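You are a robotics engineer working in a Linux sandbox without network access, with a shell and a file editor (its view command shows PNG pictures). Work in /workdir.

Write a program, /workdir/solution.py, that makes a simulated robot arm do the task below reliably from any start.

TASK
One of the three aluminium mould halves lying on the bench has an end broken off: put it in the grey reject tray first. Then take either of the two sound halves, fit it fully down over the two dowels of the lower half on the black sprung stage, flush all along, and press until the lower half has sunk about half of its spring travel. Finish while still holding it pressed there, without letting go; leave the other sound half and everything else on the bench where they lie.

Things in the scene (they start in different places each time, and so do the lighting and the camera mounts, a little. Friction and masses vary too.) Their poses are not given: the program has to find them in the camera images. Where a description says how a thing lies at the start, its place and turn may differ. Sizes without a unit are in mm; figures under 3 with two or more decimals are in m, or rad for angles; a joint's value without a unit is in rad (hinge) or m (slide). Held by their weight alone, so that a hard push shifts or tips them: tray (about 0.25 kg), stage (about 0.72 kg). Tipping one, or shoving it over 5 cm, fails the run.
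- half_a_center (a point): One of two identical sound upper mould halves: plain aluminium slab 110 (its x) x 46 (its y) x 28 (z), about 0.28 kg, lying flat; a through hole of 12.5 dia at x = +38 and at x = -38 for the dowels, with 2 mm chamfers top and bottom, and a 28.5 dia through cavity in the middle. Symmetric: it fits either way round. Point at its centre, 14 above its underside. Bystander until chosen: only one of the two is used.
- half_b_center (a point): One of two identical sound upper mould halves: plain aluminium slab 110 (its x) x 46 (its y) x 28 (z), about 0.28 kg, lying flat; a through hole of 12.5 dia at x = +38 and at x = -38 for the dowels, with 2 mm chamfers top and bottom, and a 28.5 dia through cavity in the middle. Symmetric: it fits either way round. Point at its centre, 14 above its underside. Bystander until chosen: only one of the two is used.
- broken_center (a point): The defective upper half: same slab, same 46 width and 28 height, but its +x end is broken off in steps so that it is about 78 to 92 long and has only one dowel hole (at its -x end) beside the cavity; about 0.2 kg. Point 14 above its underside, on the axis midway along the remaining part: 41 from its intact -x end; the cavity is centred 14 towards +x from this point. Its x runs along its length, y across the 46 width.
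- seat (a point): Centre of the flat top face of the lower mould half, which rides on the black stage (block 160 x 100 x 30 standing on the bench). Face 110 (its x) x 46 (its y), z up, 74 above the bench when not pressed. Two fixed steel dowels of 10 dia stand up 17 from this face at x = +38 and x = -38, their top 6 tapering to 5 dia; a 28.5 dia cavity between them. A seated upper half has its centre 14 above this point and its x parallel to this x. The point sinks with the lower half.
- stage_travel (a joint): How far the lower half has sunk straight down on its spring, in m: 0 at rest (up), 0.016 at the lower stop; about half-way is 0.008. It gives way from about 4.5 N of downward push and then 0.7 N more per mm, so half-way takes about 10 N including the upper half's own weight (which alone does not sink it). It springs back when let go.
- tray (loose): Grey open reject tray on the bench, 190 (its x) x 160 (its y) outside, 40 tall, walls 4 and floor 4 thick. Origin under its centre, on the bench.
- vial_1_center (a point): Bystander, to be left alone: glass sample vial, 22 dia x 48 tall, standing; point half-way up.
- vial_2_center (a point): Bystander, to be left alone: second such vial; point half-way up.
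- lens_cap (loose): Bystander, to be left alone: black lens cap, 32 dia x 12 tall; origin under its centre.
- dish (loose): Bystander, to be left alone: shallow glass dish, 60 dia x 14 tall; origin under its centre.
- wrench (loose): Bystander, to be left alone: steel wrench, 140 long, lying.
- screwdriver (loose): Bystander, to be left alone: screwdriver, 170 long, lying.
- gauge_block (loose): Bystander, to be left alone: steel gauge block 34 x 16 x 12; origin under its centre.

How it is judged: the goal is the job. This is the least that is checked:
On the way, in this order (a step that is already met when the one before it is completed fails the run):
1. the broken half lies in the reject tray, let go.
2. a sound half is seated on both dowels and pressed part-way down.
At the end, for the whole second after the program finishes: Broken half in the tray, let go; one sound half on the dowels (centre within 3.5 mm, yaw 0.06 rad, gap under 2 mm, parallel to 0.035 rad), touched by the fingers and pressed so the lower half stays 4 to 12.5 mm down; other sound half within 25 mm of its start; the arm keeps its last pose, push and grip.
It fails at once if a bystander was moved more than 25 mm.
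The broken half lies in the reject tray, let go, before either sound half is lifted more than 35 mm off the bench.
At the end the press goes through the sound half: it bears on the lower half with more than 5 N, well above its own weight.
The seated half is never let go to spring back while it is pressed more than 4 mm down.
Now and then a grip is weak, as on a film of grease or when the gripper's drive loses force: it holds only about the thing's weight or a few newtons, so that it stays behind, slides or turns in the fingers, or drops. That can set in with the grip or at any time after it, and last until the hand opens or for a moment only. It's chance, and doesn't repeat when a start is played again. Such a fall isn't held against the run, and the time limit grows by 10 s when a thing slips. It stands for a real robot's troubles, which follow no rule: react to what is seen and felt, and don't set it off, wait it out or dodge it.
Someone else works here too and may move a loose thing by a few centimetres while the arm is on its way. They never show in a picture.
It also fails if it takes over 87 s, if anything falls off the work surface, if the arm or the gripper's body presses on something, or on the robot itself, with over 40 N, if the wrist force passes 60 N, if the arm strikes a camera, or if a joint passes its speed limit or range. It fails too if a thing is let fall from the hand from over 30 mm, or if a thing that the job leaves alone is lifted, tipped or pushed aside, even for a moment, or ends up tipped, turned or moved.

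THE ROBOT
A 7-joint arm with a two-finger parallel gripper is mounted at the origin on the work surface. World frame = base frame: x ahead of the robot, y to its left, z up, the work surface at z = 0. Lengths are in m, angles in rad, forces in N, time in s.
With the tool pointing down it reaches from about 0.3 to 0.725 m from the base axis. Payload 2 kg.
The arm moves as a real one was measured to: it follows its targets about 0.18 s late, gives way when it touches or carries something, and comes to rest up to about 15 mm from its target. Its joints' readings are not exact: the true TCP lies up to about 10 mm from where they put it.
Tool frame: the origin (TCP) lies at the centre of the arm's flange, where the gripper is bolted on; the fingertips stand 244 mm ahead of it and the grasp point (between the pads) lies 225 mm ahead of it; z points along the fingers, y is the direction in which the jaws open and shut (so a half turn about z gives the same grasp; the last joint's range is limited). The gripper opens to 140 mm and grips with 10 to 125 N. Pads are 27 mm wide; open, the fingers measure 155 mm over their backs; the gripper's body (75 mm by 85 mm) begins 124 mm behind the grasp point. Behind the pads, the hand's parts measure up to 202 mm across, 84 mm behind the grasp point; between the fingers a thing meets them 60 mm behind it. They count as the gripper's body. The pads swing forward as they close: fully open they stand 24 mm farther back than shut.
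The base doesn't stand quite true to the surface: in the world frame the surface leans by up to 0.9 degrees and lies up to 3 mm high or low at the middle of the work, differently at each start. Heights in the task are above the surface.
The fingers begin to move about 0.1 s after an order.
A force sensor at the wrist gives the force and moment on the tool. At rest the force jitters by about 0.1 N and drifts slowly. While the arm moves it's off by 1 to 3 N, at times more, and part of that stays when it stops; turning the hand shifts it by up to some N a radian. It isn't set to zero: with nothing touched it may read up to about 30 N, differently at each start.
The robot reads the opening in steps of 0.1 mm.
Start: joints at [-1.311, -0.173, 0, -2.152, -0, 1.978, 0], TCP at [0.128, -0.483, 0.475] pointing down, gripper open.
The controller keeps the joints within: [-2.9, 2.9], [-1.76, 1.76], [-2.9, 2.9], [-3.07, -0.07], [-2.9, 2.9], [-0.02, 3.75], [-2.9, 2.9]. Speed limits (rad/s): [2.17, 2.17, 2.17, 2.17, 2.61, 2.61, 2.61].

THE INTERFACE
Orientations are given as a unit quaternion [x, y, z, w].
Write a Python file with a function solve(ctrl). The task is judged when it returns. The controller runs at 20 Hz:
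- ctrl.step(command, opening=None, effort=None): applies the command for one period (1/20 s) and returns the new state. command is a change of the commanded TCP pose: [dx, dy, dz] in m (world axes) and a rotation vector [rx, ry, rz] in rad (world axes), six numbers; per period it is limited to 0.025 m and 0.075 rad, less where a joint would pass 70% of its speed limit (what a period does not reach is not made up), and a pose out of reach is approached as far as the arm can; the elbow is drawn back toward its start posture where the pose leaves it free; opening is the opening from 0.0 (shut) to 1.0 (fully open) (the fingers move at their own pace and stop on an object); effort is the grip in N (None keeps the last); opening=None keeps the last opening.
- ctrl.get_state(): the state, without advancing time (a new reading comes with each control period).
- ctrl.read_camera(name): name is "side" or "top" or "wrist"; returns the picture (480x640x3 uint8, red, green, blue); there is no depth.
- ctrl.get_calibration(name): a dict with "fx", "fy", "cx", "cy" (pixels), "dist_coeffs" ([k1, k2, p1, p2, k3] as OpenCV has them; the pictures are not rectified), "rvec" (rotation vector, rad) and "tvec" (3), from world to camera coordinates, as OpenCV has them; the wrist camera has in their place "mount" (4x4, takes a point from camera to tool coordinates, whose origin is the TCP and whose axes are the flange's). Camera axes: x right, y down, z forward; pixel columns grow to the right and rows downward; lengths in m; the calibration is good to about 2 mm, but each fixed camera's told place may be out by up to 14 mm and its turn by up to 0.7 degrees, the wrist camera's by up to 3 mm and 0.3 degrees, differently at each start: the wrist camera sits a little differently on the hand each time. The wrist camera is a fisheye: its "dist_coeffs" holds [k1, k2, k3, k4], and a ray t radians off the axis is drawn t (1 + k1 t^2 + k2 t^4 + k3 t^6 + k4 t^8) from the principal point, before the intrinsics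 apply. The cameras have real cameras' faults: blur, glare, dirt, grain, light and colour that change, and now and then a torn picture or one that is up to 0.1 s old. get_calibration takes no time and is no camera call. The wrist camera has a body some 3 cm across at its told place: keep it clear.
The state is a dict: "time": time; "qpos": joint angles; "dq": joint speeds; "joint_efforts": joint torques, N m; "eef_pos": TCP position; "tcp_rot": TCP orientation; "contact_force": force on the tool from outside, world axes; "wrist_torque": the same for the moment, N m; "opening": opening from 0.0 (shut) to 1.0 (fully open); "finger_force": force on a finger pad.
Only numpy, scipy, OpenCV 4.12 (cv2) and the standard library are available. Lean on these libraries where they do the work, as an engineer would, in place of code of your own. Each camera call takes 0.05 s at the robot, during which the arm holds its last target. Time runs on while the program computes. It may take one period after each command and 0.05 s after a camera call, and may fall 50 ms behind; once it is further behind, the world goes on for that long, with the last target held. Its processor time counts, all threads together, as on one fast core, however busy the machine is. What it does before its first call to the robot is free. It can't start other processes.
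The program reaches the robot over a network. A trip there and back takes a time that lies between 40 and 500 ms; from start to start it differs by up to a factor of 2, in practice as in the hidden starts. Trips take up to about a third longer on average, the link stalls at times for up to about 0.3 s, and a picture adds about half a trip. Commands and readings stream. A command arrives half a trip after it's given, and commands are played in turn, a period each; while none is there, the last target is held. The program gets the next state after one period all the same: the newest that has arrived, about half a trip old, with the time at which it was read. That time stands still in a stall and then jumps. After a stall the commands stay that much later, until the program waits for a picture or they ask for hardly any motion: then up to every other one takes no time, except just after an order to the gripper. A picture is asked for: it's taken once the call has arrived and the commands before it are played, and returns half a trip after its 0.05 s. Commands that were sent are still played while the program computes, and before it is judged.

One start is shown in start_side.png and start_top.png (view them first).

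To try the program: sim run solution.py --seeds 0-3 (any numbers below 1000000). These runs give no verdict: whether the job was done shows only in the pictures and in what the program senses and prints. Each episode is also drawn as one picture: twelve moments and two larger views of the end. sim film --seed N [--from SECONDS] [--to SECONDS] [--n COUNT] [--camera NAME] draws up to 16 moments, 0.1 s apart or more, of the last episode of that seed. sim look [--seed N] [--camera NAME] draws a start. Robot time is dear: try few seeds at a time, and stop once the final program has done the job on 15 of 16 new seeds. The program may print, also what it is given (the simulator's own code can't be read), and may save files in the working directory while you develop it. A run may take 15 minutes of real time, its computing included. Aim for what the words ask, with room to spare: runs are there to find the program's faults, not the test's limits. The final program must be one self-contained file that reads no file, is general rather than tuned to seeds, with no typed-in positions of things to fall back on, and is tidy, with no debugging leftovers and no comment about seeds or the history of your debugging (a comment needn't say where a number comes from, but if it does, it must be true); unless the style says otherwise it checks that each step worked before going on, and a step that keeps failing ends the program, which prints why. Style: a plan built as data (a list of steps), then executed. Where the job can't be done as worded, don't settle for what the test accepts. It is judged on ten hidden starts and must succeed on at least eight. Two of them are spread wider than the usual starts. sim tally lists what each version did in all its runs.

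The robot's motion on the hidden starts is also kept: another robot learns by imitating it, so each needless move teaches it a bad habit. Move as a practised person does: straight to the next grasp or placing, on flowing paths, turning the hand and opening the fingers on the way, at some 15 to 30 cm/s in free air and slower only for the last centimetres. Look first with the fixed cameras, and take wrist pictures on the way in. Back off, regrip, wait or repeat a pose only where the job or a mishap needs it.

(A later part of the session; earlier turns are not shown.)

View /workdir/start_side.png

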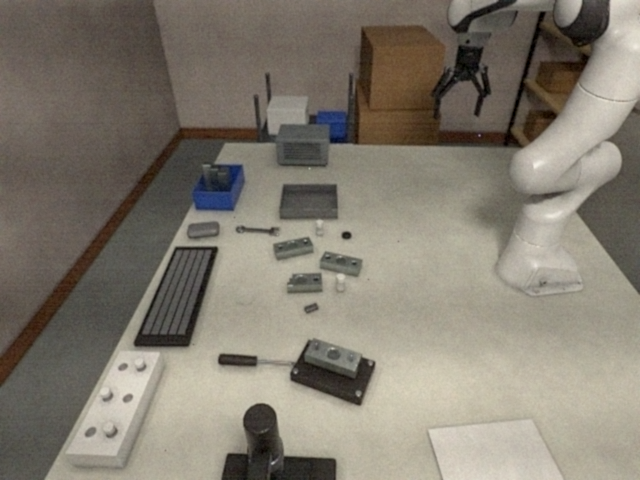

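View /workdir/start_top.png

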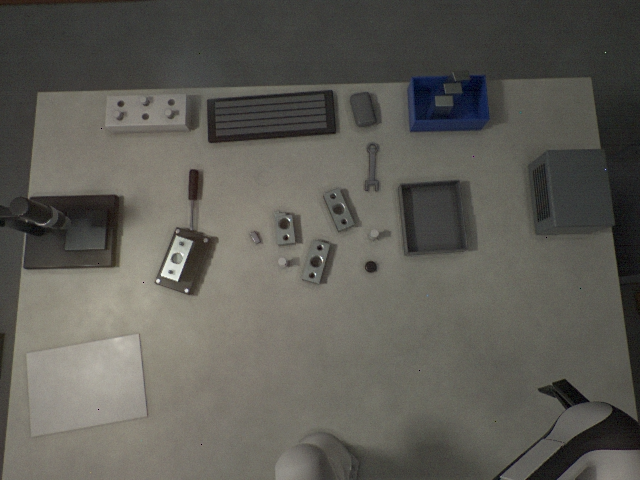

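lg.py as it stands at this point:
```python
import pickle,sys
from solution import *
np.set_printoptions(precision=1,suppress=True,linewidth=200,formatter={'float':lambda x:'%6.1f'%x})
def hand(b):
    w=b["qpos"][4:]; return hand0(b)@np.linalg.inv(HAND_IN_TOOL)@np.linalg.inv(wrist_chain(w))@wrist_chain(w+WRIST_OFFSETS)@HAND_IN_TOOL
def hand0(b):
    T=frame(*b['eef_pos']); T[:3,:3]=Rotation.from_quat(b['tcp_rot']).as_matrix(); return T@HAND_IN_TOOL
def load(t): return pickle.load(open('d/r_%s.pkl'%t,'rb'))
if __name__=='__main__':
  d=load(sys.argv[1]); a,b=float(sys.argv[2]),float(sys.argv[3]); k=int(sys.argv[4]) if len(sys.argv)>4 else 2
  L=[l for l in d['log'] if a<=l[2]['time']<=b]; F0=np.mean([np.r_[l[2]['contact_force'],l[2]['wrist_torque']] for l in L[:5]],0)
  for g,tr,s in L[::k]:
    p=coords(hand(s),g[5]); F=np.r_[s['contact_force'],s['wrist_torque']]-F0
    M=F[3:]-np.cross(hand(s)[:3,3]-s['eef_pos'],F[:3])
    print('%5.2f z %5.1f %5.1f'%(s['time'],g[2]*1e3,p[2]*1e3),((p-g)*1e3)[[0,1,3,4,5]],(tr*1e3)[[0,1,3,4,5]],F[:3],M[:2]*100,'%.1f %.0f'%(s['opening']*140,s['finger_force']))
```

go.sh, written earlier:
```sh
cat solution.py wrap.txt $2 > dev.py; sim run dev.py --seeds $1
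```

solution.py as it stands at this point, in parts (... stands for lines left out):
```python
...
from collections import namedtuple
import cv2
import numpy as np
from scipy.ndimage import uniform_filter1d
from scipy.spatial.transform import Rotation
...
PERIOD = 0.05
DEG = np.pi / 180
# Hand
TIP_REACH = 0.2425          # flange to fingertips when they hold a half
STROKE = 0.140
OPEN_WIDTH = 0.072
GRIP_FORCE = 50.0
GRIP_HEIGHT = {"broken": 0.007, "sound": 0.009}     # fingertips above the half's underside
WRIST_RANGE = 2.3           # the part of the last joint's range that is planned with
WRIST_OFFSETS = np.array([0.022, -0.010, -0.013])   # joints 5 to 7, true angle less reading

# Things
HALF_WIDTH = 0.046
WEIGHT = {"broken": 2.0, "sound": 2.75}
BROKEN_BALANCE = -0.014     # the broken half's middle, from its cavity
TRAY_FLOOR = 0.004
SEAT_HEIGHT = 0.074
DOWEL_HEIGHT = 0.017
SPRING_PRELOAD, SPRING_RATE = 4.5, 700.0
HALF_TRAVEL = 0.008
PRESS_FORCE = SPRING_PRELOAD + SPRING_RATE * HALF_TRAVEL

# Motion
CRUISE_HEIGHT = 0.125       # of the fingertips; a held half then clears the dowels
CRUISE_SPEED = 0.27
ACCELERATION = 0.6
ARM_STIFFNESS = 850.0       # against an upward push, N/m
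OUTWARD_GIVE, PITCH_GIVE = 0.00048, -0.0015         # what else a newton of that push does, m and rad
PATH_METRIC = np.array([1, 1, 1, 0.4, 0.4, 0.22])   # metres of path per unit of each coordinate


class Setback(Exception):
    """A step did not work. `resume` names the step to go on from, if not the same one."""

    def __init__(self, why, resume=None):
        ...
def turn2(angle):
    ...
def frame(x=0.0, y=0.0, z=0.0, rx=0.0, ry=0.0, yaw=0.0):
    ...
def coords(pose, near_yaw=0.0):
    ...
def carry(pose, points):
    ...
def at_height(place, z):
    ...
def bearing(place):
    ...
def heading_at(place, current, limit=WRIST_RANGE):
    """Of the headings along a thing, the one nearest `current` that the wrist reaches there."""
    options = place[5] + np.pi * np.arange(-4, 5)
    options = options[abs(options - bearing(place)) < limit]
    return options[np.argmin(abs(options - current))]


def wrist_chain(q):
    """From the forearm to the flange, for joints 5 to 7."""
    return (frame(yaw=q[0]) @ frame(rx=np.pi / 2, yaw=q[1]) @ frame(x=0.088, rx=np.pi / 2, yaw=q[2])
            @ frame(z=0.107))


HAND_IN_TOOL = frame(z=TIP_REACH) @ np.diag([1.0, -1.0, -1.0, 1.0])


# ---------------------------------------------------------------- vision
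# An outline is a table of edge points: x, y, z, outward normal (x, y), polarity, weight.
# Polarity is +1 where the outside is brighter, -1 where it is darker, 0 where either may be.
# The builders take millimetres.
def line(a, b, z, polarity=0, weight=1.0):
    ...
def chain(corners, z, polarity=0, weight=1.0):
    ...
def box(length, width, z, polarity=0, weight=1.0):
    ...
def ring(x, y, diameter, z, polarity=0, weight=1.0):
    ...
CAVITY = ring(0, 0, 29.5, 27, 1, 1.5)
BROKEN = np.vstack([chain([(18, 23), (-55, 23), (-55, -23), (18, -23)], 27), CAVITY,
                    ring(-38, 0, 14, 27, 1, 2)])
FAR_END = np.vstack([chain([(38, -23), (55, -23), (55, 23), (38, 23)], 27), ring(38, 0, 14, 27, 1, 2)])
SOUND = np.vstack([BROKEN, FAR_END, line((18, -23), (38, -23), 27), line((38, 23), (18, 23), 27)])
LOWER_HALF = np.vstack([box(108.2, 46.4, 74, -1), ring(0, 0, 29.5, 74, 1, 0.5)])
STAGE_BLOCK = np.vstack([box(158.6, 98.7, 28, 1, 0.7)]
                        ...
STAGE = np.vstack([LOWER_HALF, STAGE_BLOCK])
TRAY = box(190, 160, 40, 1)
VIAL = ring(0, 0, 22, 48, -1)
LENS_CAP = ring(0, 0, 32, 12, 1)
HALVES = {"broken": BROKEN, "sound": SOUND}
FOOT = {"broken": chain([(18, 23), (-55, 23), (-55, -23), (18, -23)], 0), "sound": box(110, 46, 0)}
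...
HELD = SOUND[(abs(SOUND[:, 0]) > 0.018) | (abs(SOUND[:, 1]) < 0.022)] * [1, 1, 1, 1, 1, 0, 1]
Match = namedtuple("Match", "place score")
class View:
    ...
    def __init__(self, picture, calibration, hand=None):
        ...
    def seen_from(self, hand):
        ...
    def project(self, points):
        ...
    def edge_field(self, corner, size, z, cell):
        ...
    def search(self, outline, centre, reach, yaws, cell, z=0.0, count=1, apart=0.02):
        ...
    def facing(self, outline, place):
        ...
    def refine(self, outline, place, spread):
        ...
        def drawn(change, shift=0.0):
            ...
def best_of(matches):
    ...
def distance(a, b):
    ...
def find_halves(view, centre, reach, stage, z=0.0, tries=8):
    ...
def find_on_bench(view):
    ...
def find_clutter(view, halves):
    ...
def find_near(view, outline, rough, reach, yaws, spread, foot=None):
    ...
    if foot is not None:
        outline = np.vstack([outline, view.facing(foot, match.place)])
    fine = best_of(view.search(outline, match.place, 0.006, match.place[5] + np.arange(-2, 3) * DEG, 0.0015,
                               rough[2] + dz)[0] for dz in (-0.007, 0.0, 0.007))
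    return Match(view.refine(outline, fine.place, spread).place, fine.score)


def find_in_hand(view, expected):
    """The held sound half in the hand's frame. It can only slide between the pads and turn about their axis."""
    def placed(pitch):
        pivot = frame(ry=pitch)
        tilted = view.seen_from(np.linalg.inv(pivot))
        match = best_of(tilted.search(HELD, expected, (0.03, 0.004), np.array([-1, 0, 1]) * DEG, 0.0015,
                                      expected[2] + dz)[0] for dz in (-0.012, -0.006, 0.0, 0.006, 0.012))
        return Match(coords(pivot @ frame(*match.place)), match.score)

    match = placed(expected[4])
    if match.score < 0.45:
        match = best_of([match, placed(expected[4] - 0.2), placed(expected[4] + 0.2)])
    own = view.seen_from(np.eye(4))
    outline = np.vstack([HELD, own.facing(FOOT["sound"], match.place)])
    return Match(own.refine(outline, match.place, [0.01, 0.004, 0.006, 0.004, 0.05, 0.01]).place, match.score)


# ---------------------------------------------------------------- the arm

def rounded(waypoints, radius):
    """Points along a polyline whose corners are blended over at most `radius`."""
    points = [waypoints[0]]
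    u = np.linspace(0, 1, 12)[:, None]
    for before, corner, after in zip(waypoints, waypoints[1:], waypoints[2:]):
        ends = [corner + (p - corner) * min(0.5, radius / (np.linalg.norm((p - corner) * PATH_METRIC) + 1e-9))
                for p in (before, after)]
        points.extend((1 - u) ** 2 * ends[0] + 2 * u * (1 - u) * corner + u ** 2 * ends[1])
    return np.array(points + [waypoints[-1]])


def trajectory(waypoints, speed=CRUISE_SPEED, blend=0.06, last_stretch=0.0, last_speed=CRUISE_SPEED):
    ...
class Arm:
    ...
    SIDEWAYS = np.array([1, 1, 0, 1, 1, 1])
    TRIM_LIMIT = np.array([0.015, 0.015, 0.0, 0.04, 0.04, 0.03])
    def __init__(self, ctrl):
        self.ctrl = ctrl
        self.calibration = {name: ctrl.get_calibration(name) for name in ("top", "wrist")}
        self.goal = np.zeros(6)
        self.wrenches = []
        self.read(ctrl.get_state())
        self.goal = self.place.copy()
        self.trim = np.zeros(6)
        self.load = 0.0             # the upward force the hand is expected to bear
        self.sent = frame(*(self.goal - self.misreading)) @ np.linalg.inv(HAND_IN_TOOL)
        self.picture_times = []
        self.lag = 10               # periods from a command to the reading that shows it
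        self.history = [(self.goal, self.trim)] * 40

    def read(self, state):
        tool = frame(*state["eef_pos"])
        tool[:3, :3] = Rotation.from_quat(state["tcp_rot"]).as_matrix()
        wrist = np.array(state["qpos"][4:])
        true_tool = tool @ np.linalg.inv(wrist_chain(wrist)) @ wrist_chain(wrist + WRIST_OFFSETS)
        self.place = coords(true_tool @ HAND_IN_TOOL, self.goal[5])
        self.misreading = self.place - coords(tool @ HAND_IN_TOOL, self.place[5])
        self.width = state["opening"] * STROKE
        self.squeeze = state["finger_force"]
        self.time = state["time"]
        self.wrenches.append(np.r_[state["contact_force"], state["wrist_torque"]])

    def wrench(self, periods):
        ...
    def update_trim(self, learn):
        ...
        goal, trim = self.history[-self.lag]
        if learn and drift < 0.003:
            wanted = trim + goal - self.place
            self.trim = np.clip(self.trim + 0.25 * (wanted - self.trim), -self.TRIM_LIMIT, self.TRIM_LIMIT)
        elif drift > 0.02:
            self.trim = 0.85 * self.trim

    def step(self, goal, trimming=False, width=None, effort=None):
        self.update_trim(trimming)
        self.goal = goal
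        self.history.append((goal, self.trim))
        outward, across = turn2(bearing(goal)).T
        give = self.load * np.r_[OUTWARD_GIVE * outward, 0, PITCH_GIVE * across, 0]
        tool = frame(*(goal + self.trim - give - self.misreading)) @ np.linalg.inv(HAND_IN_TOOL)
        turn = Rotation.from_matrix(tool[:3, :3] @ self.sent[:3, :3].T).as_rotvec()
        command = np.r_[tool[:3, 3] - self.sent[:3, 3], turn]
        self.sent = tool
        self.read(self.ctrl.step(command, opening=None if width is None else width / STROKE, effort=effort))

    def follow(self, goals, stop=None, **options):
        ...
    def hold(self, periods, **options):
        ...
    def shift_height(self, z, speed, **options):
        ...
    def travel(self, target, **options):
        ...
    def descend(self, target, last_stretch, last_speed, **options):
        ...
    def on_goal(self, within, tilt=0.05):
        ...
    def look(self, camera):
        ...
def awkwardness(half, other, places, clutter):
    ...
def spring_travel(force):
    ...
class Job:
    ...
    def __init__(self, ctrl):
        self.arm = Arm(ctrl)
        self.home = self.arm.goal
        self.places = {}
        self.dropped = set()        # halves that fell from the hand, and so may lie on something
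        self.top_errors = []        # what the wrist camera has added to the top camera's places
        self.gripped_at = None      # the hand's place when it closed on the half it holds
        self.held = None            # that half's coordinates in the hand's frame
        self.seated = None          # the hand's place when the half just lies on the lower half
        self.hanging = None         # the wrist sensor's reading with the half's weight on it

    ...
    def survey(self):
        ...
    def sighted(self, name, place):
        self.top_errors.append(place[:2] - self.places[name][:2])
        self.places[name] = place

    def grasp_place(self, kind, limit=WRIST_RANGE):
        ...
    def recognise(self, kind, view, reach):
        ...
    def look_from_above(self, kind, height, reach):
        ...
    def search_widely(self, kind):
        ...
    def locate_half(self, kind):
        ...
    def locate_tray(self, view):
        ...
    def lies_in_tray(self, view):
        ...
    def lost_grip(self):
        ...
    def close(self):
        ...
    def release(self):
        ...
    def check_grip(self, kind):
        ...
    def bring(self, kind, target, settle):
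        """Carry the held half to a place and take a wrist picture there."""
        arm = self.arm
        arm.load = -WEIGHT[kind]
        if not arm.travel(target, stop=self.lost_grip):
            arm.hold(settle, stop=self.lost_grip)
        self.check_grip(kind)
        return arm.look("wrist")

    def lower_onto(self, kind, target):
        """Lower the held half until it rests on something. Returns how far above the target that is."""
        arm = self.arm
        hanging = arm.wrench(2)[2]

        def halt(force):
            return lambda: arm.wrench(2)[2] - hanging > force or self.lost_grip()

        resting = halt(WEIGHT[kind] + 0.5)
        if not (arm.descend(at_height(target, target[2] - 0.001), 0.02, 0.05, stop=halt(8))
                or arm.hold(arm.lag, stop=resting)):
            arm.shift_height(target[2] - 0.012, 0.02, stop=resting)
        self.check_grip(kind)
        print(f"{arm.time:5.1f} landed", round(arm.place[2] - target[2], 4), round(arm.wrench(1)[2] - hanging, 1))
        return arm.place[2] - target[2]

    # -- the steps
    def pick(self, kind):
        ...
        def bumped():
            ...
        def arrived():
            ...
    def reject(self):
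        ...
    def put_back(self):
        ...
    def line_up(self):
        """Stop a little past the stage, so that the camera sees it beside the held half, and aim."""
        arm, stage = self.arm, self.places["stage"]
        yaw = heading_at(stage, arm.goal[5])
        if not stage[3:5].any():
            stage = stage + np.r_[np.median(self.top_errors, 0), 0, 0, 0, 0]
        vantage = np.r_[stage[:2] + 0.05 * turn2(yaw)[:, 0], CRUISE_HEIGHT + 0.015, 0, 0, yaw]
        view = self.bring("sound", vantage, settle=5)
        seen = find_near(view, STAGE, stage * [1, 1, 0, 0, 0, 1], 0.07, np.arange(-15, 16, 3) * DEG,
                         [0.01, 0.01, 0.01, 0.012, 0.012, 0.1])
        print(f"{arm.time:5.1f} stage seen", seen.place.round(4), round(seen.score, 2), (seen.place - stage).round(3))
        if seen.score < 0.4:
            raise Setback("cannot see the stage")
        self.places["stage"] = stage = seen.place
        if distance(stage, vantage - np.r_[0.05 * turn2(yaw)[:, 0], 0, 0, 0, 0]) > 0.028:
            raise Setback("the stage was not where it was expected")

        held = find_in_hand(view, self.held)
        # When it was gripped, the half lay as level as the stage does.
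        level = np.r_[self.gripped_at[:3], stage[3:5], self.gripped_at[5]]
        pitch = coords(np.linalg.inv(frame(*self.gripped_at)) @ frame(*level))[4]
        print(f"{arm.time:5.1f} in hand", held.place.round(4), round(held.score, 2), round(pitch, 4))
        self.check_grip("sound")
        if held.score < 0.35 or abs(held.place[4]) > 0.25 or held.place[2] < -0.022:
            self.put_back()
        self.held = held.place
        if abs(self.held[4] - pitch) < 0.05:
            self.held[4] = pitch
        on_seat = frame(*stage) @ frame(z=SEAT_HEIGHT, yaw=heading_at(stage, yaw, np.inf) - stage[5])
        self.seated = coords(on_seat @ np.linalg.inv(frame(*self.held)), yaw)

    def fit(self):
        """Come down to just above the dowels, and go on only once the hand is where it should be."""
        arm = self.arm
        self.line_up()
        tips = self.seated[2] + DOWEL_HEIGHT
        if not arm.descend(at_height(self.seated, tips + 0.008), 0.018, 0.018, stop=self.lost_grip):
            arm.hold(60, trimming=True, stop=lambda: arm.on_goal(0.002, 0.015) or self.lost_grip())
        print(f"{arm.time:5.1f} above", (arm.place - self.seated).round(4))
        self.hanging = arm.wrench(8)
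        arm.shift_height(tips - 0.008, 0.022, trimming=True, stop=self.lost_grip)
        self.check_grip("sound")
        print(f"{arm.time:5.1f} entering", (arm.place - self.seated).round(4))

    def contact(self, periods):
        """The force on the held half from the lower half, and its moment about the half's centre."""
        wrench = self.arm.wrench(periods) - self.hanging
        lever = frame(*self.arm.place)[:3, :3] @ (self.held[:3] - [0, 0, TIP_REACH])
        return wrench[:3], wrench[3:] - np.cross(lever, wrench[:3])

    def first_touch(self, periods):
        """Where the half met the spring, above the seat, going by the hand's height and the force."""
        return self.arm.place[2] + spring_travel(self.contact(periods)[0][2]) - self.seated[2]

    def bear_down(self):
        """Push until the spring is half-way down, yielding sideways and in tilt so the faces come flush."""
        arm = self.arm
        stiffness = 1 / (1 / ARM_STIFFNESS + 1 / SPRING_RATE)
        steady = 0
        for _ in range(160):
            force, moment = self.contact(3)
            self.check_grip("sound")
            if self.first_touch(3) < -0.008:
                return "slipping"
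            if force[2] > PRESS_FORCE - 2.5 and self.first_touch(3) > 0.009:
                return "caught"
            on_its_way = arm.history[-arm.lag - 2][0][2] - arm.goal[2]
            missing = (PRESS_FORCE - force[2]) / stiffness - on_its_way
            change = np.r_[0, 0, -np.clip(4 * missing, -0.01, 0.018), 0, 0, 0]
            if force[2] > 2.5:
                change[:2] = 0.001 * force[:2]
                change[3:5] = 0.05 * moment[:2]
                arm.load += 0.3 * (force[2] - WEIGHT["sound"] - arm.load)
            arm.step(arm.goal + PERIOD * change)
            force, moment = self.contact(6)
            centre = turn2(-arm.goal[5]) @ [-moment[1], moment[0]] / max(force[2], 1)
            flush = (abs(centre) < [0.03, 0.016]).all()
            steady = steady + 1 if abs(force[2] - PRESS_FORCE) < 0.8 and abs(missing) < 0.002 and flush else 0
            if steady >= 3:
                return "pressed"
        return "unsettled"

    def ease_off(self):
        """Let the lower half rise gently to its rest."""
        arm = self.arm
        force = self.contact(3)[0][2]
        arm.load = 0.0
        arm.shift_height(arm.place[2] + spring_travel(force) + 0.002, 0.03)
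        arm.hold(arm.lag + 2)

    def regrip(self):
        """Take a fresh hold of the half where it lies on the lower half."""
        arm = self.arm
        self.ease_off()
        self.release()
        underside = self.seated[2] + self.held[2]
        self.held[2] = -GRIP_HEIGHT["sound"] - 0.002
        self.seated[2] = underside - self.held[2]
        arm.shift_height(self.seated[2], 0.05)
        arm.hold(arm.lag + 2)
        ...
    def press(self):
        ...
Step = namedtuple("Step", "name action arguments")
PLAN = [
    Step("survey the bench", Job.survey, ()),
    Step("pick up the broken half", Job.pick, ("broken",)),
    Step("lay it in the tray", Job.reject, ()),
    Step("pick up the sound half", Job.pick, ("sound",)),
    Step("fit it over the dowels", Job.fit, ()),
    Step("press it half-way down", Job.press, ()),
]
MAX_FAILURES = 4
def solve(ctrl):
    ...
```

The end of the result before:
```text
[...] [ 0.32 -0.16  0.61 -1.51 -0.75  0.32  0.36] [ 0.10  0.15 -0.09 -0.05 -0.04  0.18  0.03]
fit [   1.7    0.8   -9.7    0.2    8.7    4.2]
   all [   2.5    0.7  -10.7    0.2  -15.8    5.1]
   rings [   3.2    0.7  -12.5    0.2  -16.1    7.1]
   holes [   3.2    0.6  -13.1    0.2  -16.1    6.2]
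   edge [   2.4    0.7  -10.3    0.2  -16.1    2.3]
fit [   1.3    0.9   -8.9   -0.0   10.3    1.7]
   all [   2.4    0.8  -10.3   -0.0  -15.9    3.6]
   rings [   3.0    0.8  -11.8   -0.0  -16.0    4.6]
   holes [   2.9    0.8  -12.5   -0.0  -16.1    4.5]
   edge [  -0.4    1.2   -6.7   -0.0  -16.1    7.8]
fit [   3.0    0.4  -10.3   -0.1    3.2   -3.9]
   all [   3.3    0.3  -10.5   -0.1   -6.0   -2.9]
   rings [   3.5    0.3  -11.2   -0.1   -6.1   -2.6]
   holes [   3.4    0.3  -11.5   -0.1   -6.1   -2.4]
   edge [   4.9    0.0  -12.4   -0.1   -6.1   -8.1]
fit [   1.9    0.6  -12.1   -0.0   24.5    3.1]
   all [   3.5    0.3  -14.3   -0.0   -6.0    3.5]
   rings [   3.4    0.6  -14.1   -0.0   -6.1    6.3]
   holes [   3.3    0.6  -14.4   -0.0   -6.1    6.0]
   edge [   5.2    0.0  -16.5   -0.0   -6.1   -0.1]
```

```bash
cd /workdir; python3 lg.py 20144 17.5 22.6 3 | cut -c1-22,95-; python3 - <<'E'
from lg import *
r=[]
for t in ('20144',):
  d=load(t)
  for n,im,s,k,pl,held in d['pics'][-2:]:
    print(s['opening']*140,s['finger_force']); im=im[170:400,215:375,::-1].astype('f'); r.append(cv2.resize(np.clip(im*255/np.percentile(im,97),0,255).astype('uint8'),None,fx=5,fy=5,interpolation=cv2.INTER_CUBIC))
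cv2.imwrite('pics/m0.png',np.hstack(r))
E
```

View /workdir/pics/m0.png

```text
17.51 z   8.2   9.6 [ [  -0.0   -0.1   -0.4] [   2.7    0.4] 72.0 0
17.67 z   8.2   9.3 [ [   0.1   -0.1    0.1] [   3.1    2.7] 72.0 0
17.82 z   8.2   9.2 [ [   0.0    0.3   -0.2] [  -6.7   -1.3] 64.1 0
17.98 z   8.2  10.4 [ [  -0.0   -0.2   -2.3] [   2.0   -4.9] 43.5 52
18.12 z  13.0   9.8 [ [  -0.3   -0.1    1.0] [   4.4    4.0] 43.5 53
18.28 z  30.4   9.8 [ [  -0.1   -0.2    1.2] [   4.3    8.4] 43.5 53
18.39 z  61.4   9.8 [ [  -0.3   -0.4    1.4] [   9.5   12.2] 43.5 53
18.59 z 100.0  10.3 [ [  -0.1    0.2   -3.2] [  -5.3   -1.5] 43.5 52
18.74 z 124.0  19.3 [ [  -0.4    0.5   -5.2] [ -14.1   -7.3] 43.5 52
18.89 z 128.1  47.3 [ [   0.5    1.1   -4.2] [ -17.6   11.5] 43.5 52
19.03 z 129.7  85.3 [ [  -0.4    2.5   -1.4] [ -34.0   -8.2] 43.5 52
19.19 z 131.3 117.4 [ [  -0.5    1.1   -0.4] [ -11.5   -7.7] 43.5 52
19.34 z 132.9 126.8 [ [  -0.6   -0.5   -2.2] [   6.0   -9.8] 43.5 52
19.49 z 134.5 128.2 [ [   0.4   -0.5   -2.7] [   3.1   19.5] 43.5 52
19.60 z 136.1 128.4 [ [   0.1    0.1   -2.2] [  -6.0   12.1] 43.5 52
19.74 z 137.7 129.1 [ [   0.4    0.4   -2.1] [  -8.3   16.4] 43.5 52
19.91 z 139.0 130.9 [ [  -1.0    0.5   -2.5] [  -6.5  -20.6] 43.5 52
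20.07 z 139.8 133.1 [ [  -0.1    0.8   -3.2] [ -15.0    3.1] 43.5 52
20.21 z 140.0 134.7 [ [  -0.4    0.2   -3.1] [  -3.3   -7.7] 43.5 52
20.34 z 140.0 135.5 [ [  -0.2   -0.4   -2.7] [   2.6   -4.8] 43.5 52
20.52 z 140.0 134.8 [ [  -0.1   -1.3   -2.0] [  21.5   -3.4] 43.5 52
21.21 z 139.0 134.3 [ [   0.2    0.2   -2.8] [   1.8    6.6] 42.9 58
21.35 z 134.7 134.3 [ [  -0.2    0.1   -2.6] [   2.6   -4.6] 42.9 58
21.49 z 128.9 134.4 [ [   0.4    0.6   -2.3] [  -5.0    6.7] 42.9 58
21.66 z 125.0 133.8 [ [   0.2    0.8   -2.1] [  -3.0   -3.6] 42.9 58
21.79 z 123.0 130.6 [ [   0.9    0.4   -1.8] [  -5.6    9.0] 42.9 58
21.96 z 120.7 121.7 [ [  -1.0    0.0   -3.0] [  -9.9  -17.0] 42.9 58
22.07 z 118.0 117.4 [ [  -0.5   -0.3   -3.2] [  -0.8   -6.9] 42.9 58
22.25 z 115.4 114.9 [ [  -0.2    0.5   -2.6] [ -13.0  -10.4] 42.9 58
22.40 z 112.7 113.4 [ [  -0.5    0.5   -2.6] [ -10.5  -15.7] 42.9 58
22.55 z 110.0 110.9 [ [   0.6   -0.3   -2.2] [   4.1    7.7] 42.9 58
43.5 52.184864804148674
42.89999999999999 59.19513210654259
```

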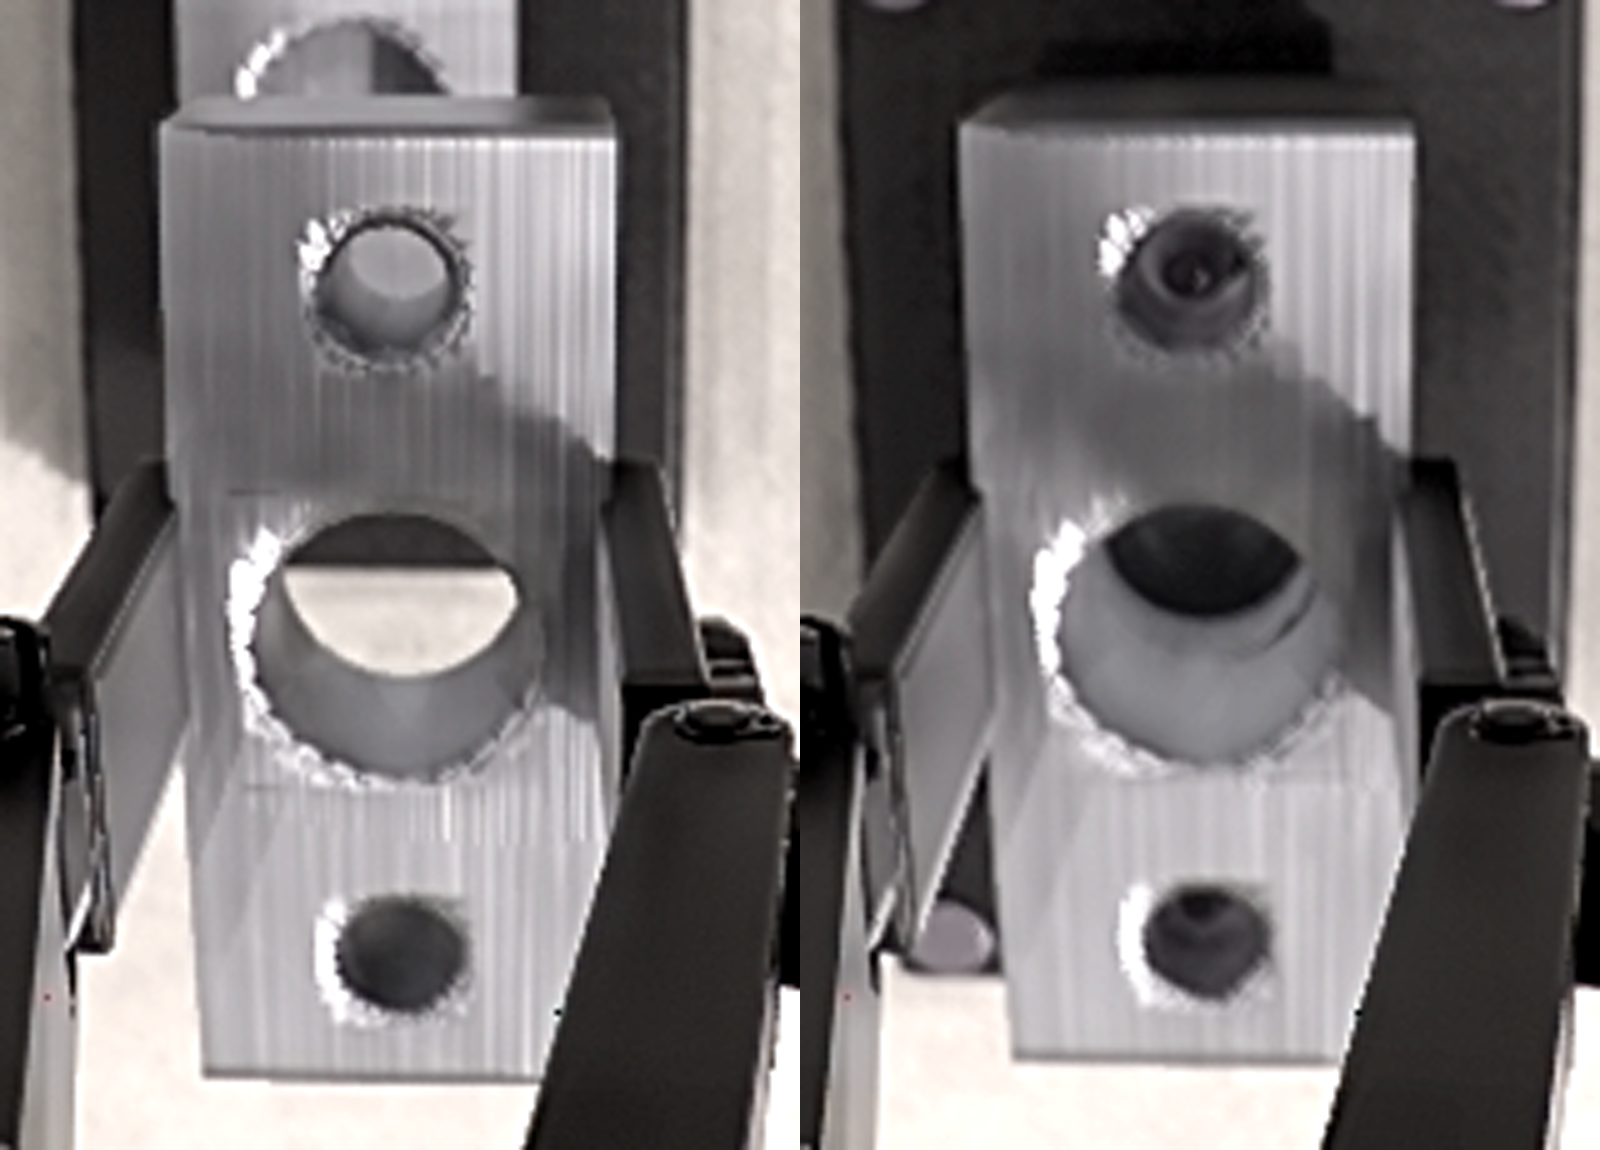

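```bash
cd /workdir; python3 - <<'E'
s=open('solution.py').read()
def rep(a,b):
    global s
    assert a in s,a
    s=s.replace(a,b)
def between(a,b,new):
    global s
    i=s.index(a); j=s.index(b,i); s=s[:i]+new+s[j:]
rep('''WRIST_OFFSETS = np.array([0.022, -0.010, -0.013])   # joints 5 to 7, true angle less reading
''','')
between('ARM_STIFFNESS =','PATH_METRIC','')
rep('''# Things
''','''# Arm
LINKS = [(0, 0.333, 0), (0, 0, -90), (0, 0.316, 90), (0.0825, 0, 90), (-0.0825, 0.384, -90), (0, 0, 90),
         (0.088, 0, 90)]    # modified Denavit-Hartenberg a, d and alpha (degrees)
FLANGE = 0.107
JOINT_OFFSETS = np.array([0, 0, 0, 0, 0.022, -0.010, -0.013])       # true angle less reading
JOINT_STIFFNESS = np.diag([40.0, 30, 50, 25, 35, 25, 10])
TOOL_STIFFNESS = np.diag([750.0, 750, 750, 15, 15, 15])
JOINT_FRICTION = np.array([0.5, 1.1, 0.5, 1.55, 0.7, 0.25, 0.45])   # N m
JOINT_BIAS = np.array([0, -0.4, 0, -0.2, 0.15, 0.08, -0.13])        # N m
ELBOW_RETURN = 0.3          # the rate at which the controller draws the elbow back, 1/s
PUSH_STIFFNESS = 850.0      # of the hand against an upward push, N/m

# Things
''')
rep('1 / ARM_STIFFNESS','1 / PUSH_STIFFNESS')
between('def wrist_chain','HAND_IN_TOOL =','')
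rep('''def rounded(waypoints''','''LINK_FRAMES = [frame(x=a, rx=alpha * DEG) @ frame(z=d) for a, d, alpha in LINKS]


def kinematics(joints):
    """The hand's frame, and the Jacobians of the flange and of the hand."""
    pose, axes, origins = np.eye(4), [], []
    for link, angle in zip(LINK_FRAMES, joints):
        pose = pose @ link @ frame(yaw=angle)
        axes.append(pose[:3, 2])
        origins.append(pose[:3, 3])
    flange = pose @ frame(z=FLANGE)
    hand = flange @ HAND_IN_TOOL
    return hand, *(np.c_[np.cross(axes, end[:3, 3] - origins), axes].T for end in (flange, hand))


def rounded(waypoints''')
rep('''        self.read(ctrl.get_state())
        self.goal = self.place.copy()
        self.trim = np.zeros(6)
''','''        self.read(ctrl.get_state())
        self.start_joints = self.joints
        self.goal = self.place.copy()
        self.trim = np.zeros(6)
        self.sliding = np.zeros(7)  # which way friction drags on each joint, -1 to 1
        self.lead = np.zeros(6)
''')
between('''        wrist = np.array(state["qpos"][4:])''','        self.misreading =','''        self.joints = np.array(state["qpos"])
        hand, self.flange_jacobian, self.jacobian = kinematics(self.joints + JOINT_OFFSETS)
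        self.place = coords(hand, self.goal[5])
''')
between('    def step(self, goal','        turn = Rotation','''    def update_lead(self, motion):
        """How far the command must lead the goal to overcome the joints' friction and the load."""
        inverse = np.linalg.pinv(self.jacobian)
        elbow = (np.eye(7) - inverse @ self.jacobian) @ (self.start_joints - self.joints) * ELBOW_RETURN * PERIOD
        self.sliding = np.clip(self.sliding + (inverse @ motion + elbow) / 0.003, -1, 1)
        stiffness = JOINT_STIFFNESS + self.flange_jacobian.T @ TOOL_STIFFNESS @ self.flange_jacobian
        give = self.jacobian @ np.linalg.inv(stiffness)
        lead = give @ (JOINT_FRICTION * self.sliding + JOINT_BIAS)
        lead -= give @ self.jacobian[2] * self.load * self.SIDEWAYS
        self.lead = self.lead + 0.4 * (lead - self.lead)

    def step(self, goal, trimming=False, width=None, effort=None):
        self.update_trim(trimming)
        self.update_lead(goal - self.goal)
        self.goal = goal
        self.history.append((goal, self.trim))
        tool = frame(*(goal + self.lead + self.trim - self.misreading)) @ np.linalg.inv(HAND_IN_TOOL)
''')
rep('''        self.top_errors = []        # what''','''        self.top_errors = {}        # what''')
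rep('self.top_errors.append(place[:2] - self.places[name][:2])','self.top_errors.setdefault(name, place[:2] - self.places[name][:2])')
between('        resting = halt','        self.check_grip(kind)\n        print','''        resting = halt(WEIGHT[kind] + 0.5)
        if not arm.descend(at_height(target, target[2] - 0.002), 0.02, 0.05, stop=halt(8)):
            arm.hold(arm.lag + 4, stop=lambda: resting() or arm.place[2] < target[2] + 0.001)
''')
between('def find_in_hand','    def placed','''def find_in_hand(view, expected):
    """The held sound half in the hand's frame. It can only slide between the pads and turn about their axis.

    The picture tells its pitch only roughly, so the expected pitch is kept unless it is plainly wrong.
    """
''')
between('    outline = np.vstack([HELD, own.facing','\n\n\n# ----','''    outline = np.vstack([HELD, own.facing(FOOT["sound"], match.place)])
    place = own.refine(outline, match.place, [0.01, 0.004, 0.006, 0.004, 0.05, 0.01]).place
    if abs(place[4] - expected[4]) < 0.05:
        place[4] = expected[4]
    without_ends = HELD[abs(HELD[:, 0]) < 0.0549]
    return Match(own.refine(without_ends, place, [0.01, 0.004, 0.01, 0.004, 0.001, 0.01]).place, match.score)''')
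rep('''        if not stage[3:5].any():
            stage = stage + np.r_[np.median(self.top_errors, 0), 0, 0, 0, 0]
        vantage = np.r_[stage[:2] + 0.05 * turn2(yaw)[:, 0], CRUISE_HEIGHT + 0.015, 0, 0, yaw]
''','''        if "stage" not in self.top_errors:
            stage = stage + np.r_[np.median(list(self.top_errors.values()), 0), 0, 0, 0, 0]
        vantage = np.r_[stage[:2] + 0.045 * turn2(yaw)[:, 0], CRUISE_HEIGHT + 0.018, 0, 0, yaw]
''')
between('        self.places["stage"] = stage = seen.place','        on_seat =','''        self.sighted("stage", seen.place)
        if distance(seen.place, stage) > 0.035:
            raise Setback("the stage was not where it was expected")

        stage = seen.place
        as_it_lay = np.r_[self.gripped_at[:3], stage[3:5], self.gripped_at[5]]      # as level as the stage
        self.held[4] = coords(np.linalg.inv(frame(*self.gripped_at)) @ frame(*as_it_lay))[4]
        held = find_in_hand(view, self.held)
        print(f"{arm.time:5.1f} in hand", held.place.round(4), round(held.score, 2), round(self.held[4], 4))
        self.check_grip("sound")
        if held.score < 0.35 or abs(held.place[4]) > 0.25 or held.place[2] < -0.022:
            self.put_back()
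        self.held = held.place
''')
between('    def fit(self):','    def contact(','''    def fit(self):
        """Come down to just above the dowels, and go on only once the hand is where it should be."""
        arm = self.arm
        self.line_up()
        arm.hold(1)
        self.hanging = arm.wrench(2)
        tips = self.seated[2] + DOWEL_HEIGHT
        if not arm.descend(at_height(self.seated, tips + 0.014), 0.012, 0.02, stop=self.lost_grip):
            in_free_air = arm.wrench(10)
            if abs(in_free_air[2] - self.hanging[2]) < 1.5:
                self.hanging = in_free_air
            for _ in range(90):
                if self.lost_grip() or arm.goal[2] < tips - 0.002 or self.contact(3)[0][2] > 1.5:
                    break
                speed = 0.02 if arm.on_goal(0.0025) else 0.012 if arm.goal[2] > tips + 0.008 else 0.002
                arm.step(at_height(arm.goal, arm.goal[2] - speed * PERIOD), trimming=True)
        self.check_grip("sound")
        print(f"{arm.time:5.1f} entering", (arm.place - self.seated).round(4), (arm.trim).round(4))

''')
between('    def bear_down','    def ease_off','''    def bear_down(self):
        """Push until the spring is half-way down, yielding sideways and in tilt so the faces come flush.

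        The travel is judged both by the force and by the way the hand has gone since the force set in.
        """
        arm = self.arm
        share = PUSH_STIFFNESS / (PUSH_STIFFNESS + SPRING_RATE)     # of the command's way, taken by the spring
        onset, steady = arm.place[2], 0
        for _ in range(200):
            force, moment = self.contact(3)
            self.check_grip("sound")
            if force[2] < SPRING_PRELOAD - 1.5:
                onset = arm.place[2]
            travel = (force[2] - SPRING_PRELOAD) / SPRING_RATE
            unexplained = onset - arm.place[2] - max(travel, 0)
            began_on_face = onset - self.seated[2] < 0.008
            if self.first_touch(3) < -0.007 or began_on_face and unexplained > 0.005:
                return "slipping"
            if force[2] > PRESS_FORCE - 1.5 and self.first_touch(3) > 0.009:
                return "caught"
            if began_on_face:
                travel += unexplained / 2
            on_its_way = arm.history[-arm.lag - 3][0][2] - arm.goal[2]
            missing = (HALF_TRAVEL - travel) / share - on_its_way
            change = np.r_[0, 0, -np.clip(4 * missing, -0.01 * (travel > HALF_TRAVEL + 0.001), 0.02), 0, 0, 0]
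            if force[2] > 2.5:
                change[:2] = 0.001 * force[:2]
                change[3:5] = 0.05 * moment[:2]
                arm.load += 0.3 * (force[2] - WEIGHT["sound"] - arm.load)
            arm.step(arm.goal + PERIOD * change)
            force, moment = self.contact(6)
            pressure_centre = turn2(-arm.goal[5]) @ [-moment[1], moment[0]] / max(force[2], 1)
            flush = (abs(pressure_centre) < [0.035, 0.017]).all()
            there = abs(travel - HALF_TRAVEL) < 0.0012 and abs(missing) < 0.0025
            steady = steady + 1 if there and flush else 0
            if steady >= 3:
                print("travel", round(travel, 4), round(unexplained, 4), pressure_centre.round(3))
                return "pressed"
        return "unsettled"

''')
open('solution.py','w').write(s)
E
sed -i 's/^    w=b\["qpos"\].*/    return kinematics(b["qpos"]+JOINT_OFFSETS)[0]/' lg.py; sh go.sh 2-5
```

```text
seed 2: ran (28.73 s, 0.6 s of it while the program computed)
  peaks (forces smoothed over 0.04 s; joint_speed as a share of its limit): {'wrist_N': 7.69, 'joint_speed': 0.45}; upsets: ['broken was moved 19 mm at 3.5 s']
  printed:
      4.6 broken seen [ 0.6242 -0.1012  0.007  -0.0007  0.001   3.5727] 0.75 [ 0.006 -0.015  0.007 -0.001  0.001 -0.058]
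      7.2 gripped 0.0435 54 [-0.0158 -0.     -0.0079  0.      0.0025  0.    ] [ 0.0015  0.001   0.0009 -0.0006 -0.0018 -0.0145]
      9.4 tray seen [ 0.5588 -0.2584 -0.0016 -0.0025 -0.0081 -0.2239] 0.71 [-0.006  0.001 -0.002 -0.003 -0.008 -0.014]
     11.1 landed 0.0002 0.4
     14.0 sound seen [ 0.5122 -0.0208  0.0014 -0.0005  0.      1.0415] 0.79 [-0.012 -0.003  0.001 -0.001  0.    -0.006]
     16.6 gripped 0.0436 55 [-0.0007  0.     -0.0098  0.      0.0016 -0.    ] [ 0.0014  0.      0.0008 -0.0007 -0.0035  0.0017]
     20.1 stage seen [ 0.4291  0.3757  0.0049  0.0186 -0.0001 -0.296 ] 0.61 [-0.001 -0.003  0.005  0.019 -0.    -0.017]
     20.1 in hand [ 0.0011  0.001  -0.0069 -0.0003 -0.0149  0.0016] 0.66 -0.015
     22.9 entering [-0.0012 -0.0005  0.0194 -0.001  -0.0024 -0.0137] [-0.0043  0.0067  0.      0.0226  0.0151  0.0085]
    travel 0.0074 0.0007 [ 0.021 -0.015]
     26.7 pressed [ 0.1 -1.1  9.4] [-0.19 -0.15 -0.04] 0.0025 [-0.0025  0.002  -0.0045 -0.0062 -0.0035 -0.0125]
    in hand [ 0.001   0.0009 -0.0069 -0.0005 -0.0148 -0.002 ] on stage [ 0.0001  0.0002  0.0701 -0.0061 -0.0058 -0.0209] block moved [-0.0027  0.0016 -0.0009 -0.     -0.0001  0.0055]
    log 36148 lag 10
seed 3: ran (27.59 s, 0.69 s of it while the program computed)
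  peaks (forces smoothed over 0.04 s; joint_speed as a share of its limit): {'wrist_N': 9.67, 'joint_speed': 0.47}; upsets: ['broken was moved 25 mm at 3.3 s']
  printed:
      4.6 broken seen [ 0.5805  0.138  -0.0017  0.0005 -0.0001  1.1686] 0.77 [-0.007  0.026 -0.002  0.    -0.    -0.018]
      7.0 gripped 0.044 52 [-0.0133 -0.     -0.0068 -0.      0.0057  0.    ] [ 0.0018  0.     -0.0001 -0.009  -0.0075 -0.006 ]
      9.7 tray seen [ 0.4673  0.294  -0.0072 -0.0006 -0.0064 -0.157 ] 0.64 [-0.005  0.019 -0.007 -0.001 -0.006  0.018]
     11.3 landed 0.001 7.1
     14.7 sound seen [ 0.4348  0.0423 -0.0014 -0.0014  0.0029  3.5507] 0.86 [ 0.001  0.008 -0.001 -0.001  0.003  3.132]
     17.6 gripped 0.0435 53 [-0.0023 -0.     -0.0098 -0.      0.0059  0.    ] [ 0.0019  0.0012  0.0008  0.0014 -0.0024 -0.0152]
     20.8 stage seen [ 0.4968 -0.3273 -0.0004  0.0063 -0.0098  0.0555] 0.68 [ 0.005 -0.01  -0.     0.006 -0.01  -0.014]
     20.8 in hand [-0.0002  0.0003 -0.0093 -0.0001 -0.0087  0.0036] 0.7 -0.0088
     23.0 entering [-0.0012  0.001   0.0197 -0.0002 -0.0012  0.0008] [-0.0013 -0.0024  0.     -0.0045 -0.0007  0.0079]
    travel 0.007 -0.0002 [-0.009  0.012]
     25.7 pressed [-1.1  0.8  9.5] [ 0.11  0.1  -0.01] 0.0 [-0.0005  0.     -0.0072 -0.0009  0.0056  0.0082]
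    in hand [-0.0008  0.0004 -0.0079 -0.0002 -0.0087  0.0024] on stage [0.0002 0.001  0.0693 0.0027 0.0102 0.0058] block moved [-0.0014 -0.0009 -0.0007 -0.     -0.      0.0013]
    log 20144 lag 9
seed 4: ran (26.33 s, 0.52 s of it while the program computed)
  peaks (forces smoothed over 0.04 s; joint_speed as a share of its limit): {'wrist_N': 8.48, 'joint_speed': 0.45}
  printed:
      4.5 broken seen [0.5427 0.1255 0.0052 0.0001 0.0008 2.7595] 0.7 [ 0.013 -0.     0.005  0.     0.001  0.037]
      6.7 gripped 0.0439 53 [-0.0154  0.     -0.0072  0.      0.0086 -0.    ] [ 0.0007 -0.0019  0.0003 -0.0098 -0.0045  0.003 ]
      9.6 tray seen [ 0.4128 -0.2502  0.0095 -0.0025  0.0027 -0.1586] 0.65 [ 0.016 -0.01   0.009 -0.002  0.003  0.016]
     11.0 landed 0.0015 10.0
     13.7 sound seen [ 0.5002 -0.0732  0.0035 -0.0002  0.0001  4.7134] 0.78 [ 0.012 -0.005  0.003 -0.     0.     3.178]
     15.9 gripped 0.0439 52 [ 0.0005 -0.     -0.0095 -0.      0.0007  0.    ] [ 0.0004  0.0005  0.0005 -0.0008 -0.0028 -0.0024]
     19.0 stage seen [ 0.5855  0.2247  0.002  -0.0116 -0.0016 -0.2963] 0.7 [-0.001  0.004  0.002 -0.012 -0.002  0.018]
     19.0 in hand [ 0.001   0.0003 -0.0085 -0.0001 -0.0107  0.0036] 0.52 -0.0107
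     21.5 entering [-0.0014 -0.0004  0.0176 -0.0002 -0.0011 -0.0034] [-0.0024  0.0062  0.      0.0205  0.0045 -0.0097]
    travel 0.0069 0.0012 [ 0.002 -0.002]
     24.6 pressed [-0.3 -0.1  9. ] [-0.03 -0.01  0.08] -0.0011 [ 0.0003  0.0015 -0.0075  0.002  -0.0053 -0.016 ]
    in hand [ 0.0005  0.0001 -0.0067 -0.0001 -0.0106  0.0058] on stage [ 0.0017 -0.0006  0.0678  0.0031 -0.0047 -0.0163] block moved [-0.0015  0.0026 -0.0003  0.      0.      0.0018]
    log 53367 lag 8
seed 5: ran (27.33 s, 0.54 s of it while the program computed)
  peaks (forces smoothed over 0.04 s; joint_speed as a share of its limit): {'wrist_N': 9.37, 'joint_speed': 0.49}
  printed:
      4.6 broken seen [ 0.701   0.07    0.0032  0.0007 -0.0002  1.3971] 0.82 [ 0.009 -0.002  0.003  0.001 -0.     0.001]
      7.3 gripped 0.0439 53 [-0.0124  0.     -0.0066  0.     -0.0072 -0.    ] [ 0.      0.0016 -0.0005  0.0078 -0.0012  0.0166]
      9.8 tray seen [ 0.465   0.289  -0.0046  0.0078 -0.0034 -0.2337] 0.67 [-0.002  0.014 -0.005  0.008 -0.003  0.011]
     11.4 landed 0.0009 12.3
     14.6 sound seen [ 0.4781 -0.0846  0.0002 -0.0004  0.0004  4.0875] 0.78 [ 0.008 -0.003  0.    -0.     0.     3.11 ]
     17.0 gripped 0.0436 53 [-0.0001 -0.     -0.009  -0.     -0.0025  0.    ] [ 0.0002 -0.0003  0.      0.0007 -0.0023 -0.0102]
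     20.4 stage seen [ 0.4787 -0.3277 -0.0033  0.0157  0.0066 -0.1499] 0.64 [-0.003  0.    -0.003  0.016  0.007  0.025]
     20.4 in hand [ 0.0003  0.0008 -0.0108 -0.0002  0.0069  0.0069] 0.61 0.0068
     22.6 entering [-0.0021 -0.0004  0.0171 -0.0047  0.0017  0.0054] [ 0.0029  0.0018  0.      0.0118 -0.0126 -0.007 ]
    travel 0.007 0.0006 [0.001 0.004]
     25.6 pressed [0.3 0.3 9.1] [ 0.03 -0.01  0.06] -0.0014 [ 0.0003 -0.0013 -0.008   0.0008 -0.0091 -0.005 ]
    in hand [-0.0006  0.0009 -0.0091 -0.0004  0.007   0.0039] on stage [ 0.0007  0.0002  0.0682  0.003  -0.0089 -0.0048] block moved [-0.0012 -0.0013 -0.0008 -0.     -0.     -0.0037]
    log 37897 lag 8
seed 2 drawn, picture: /workdir/pics/film_29_2.png
seed 3 drawn, picture: /workdir/pics/film_29_3.png
seed 4 drawn, picture: /workdir/pics/film_29_4.png
seed 5 drawn, picture: /workdir/pics/film_29_5.png
4 run
```

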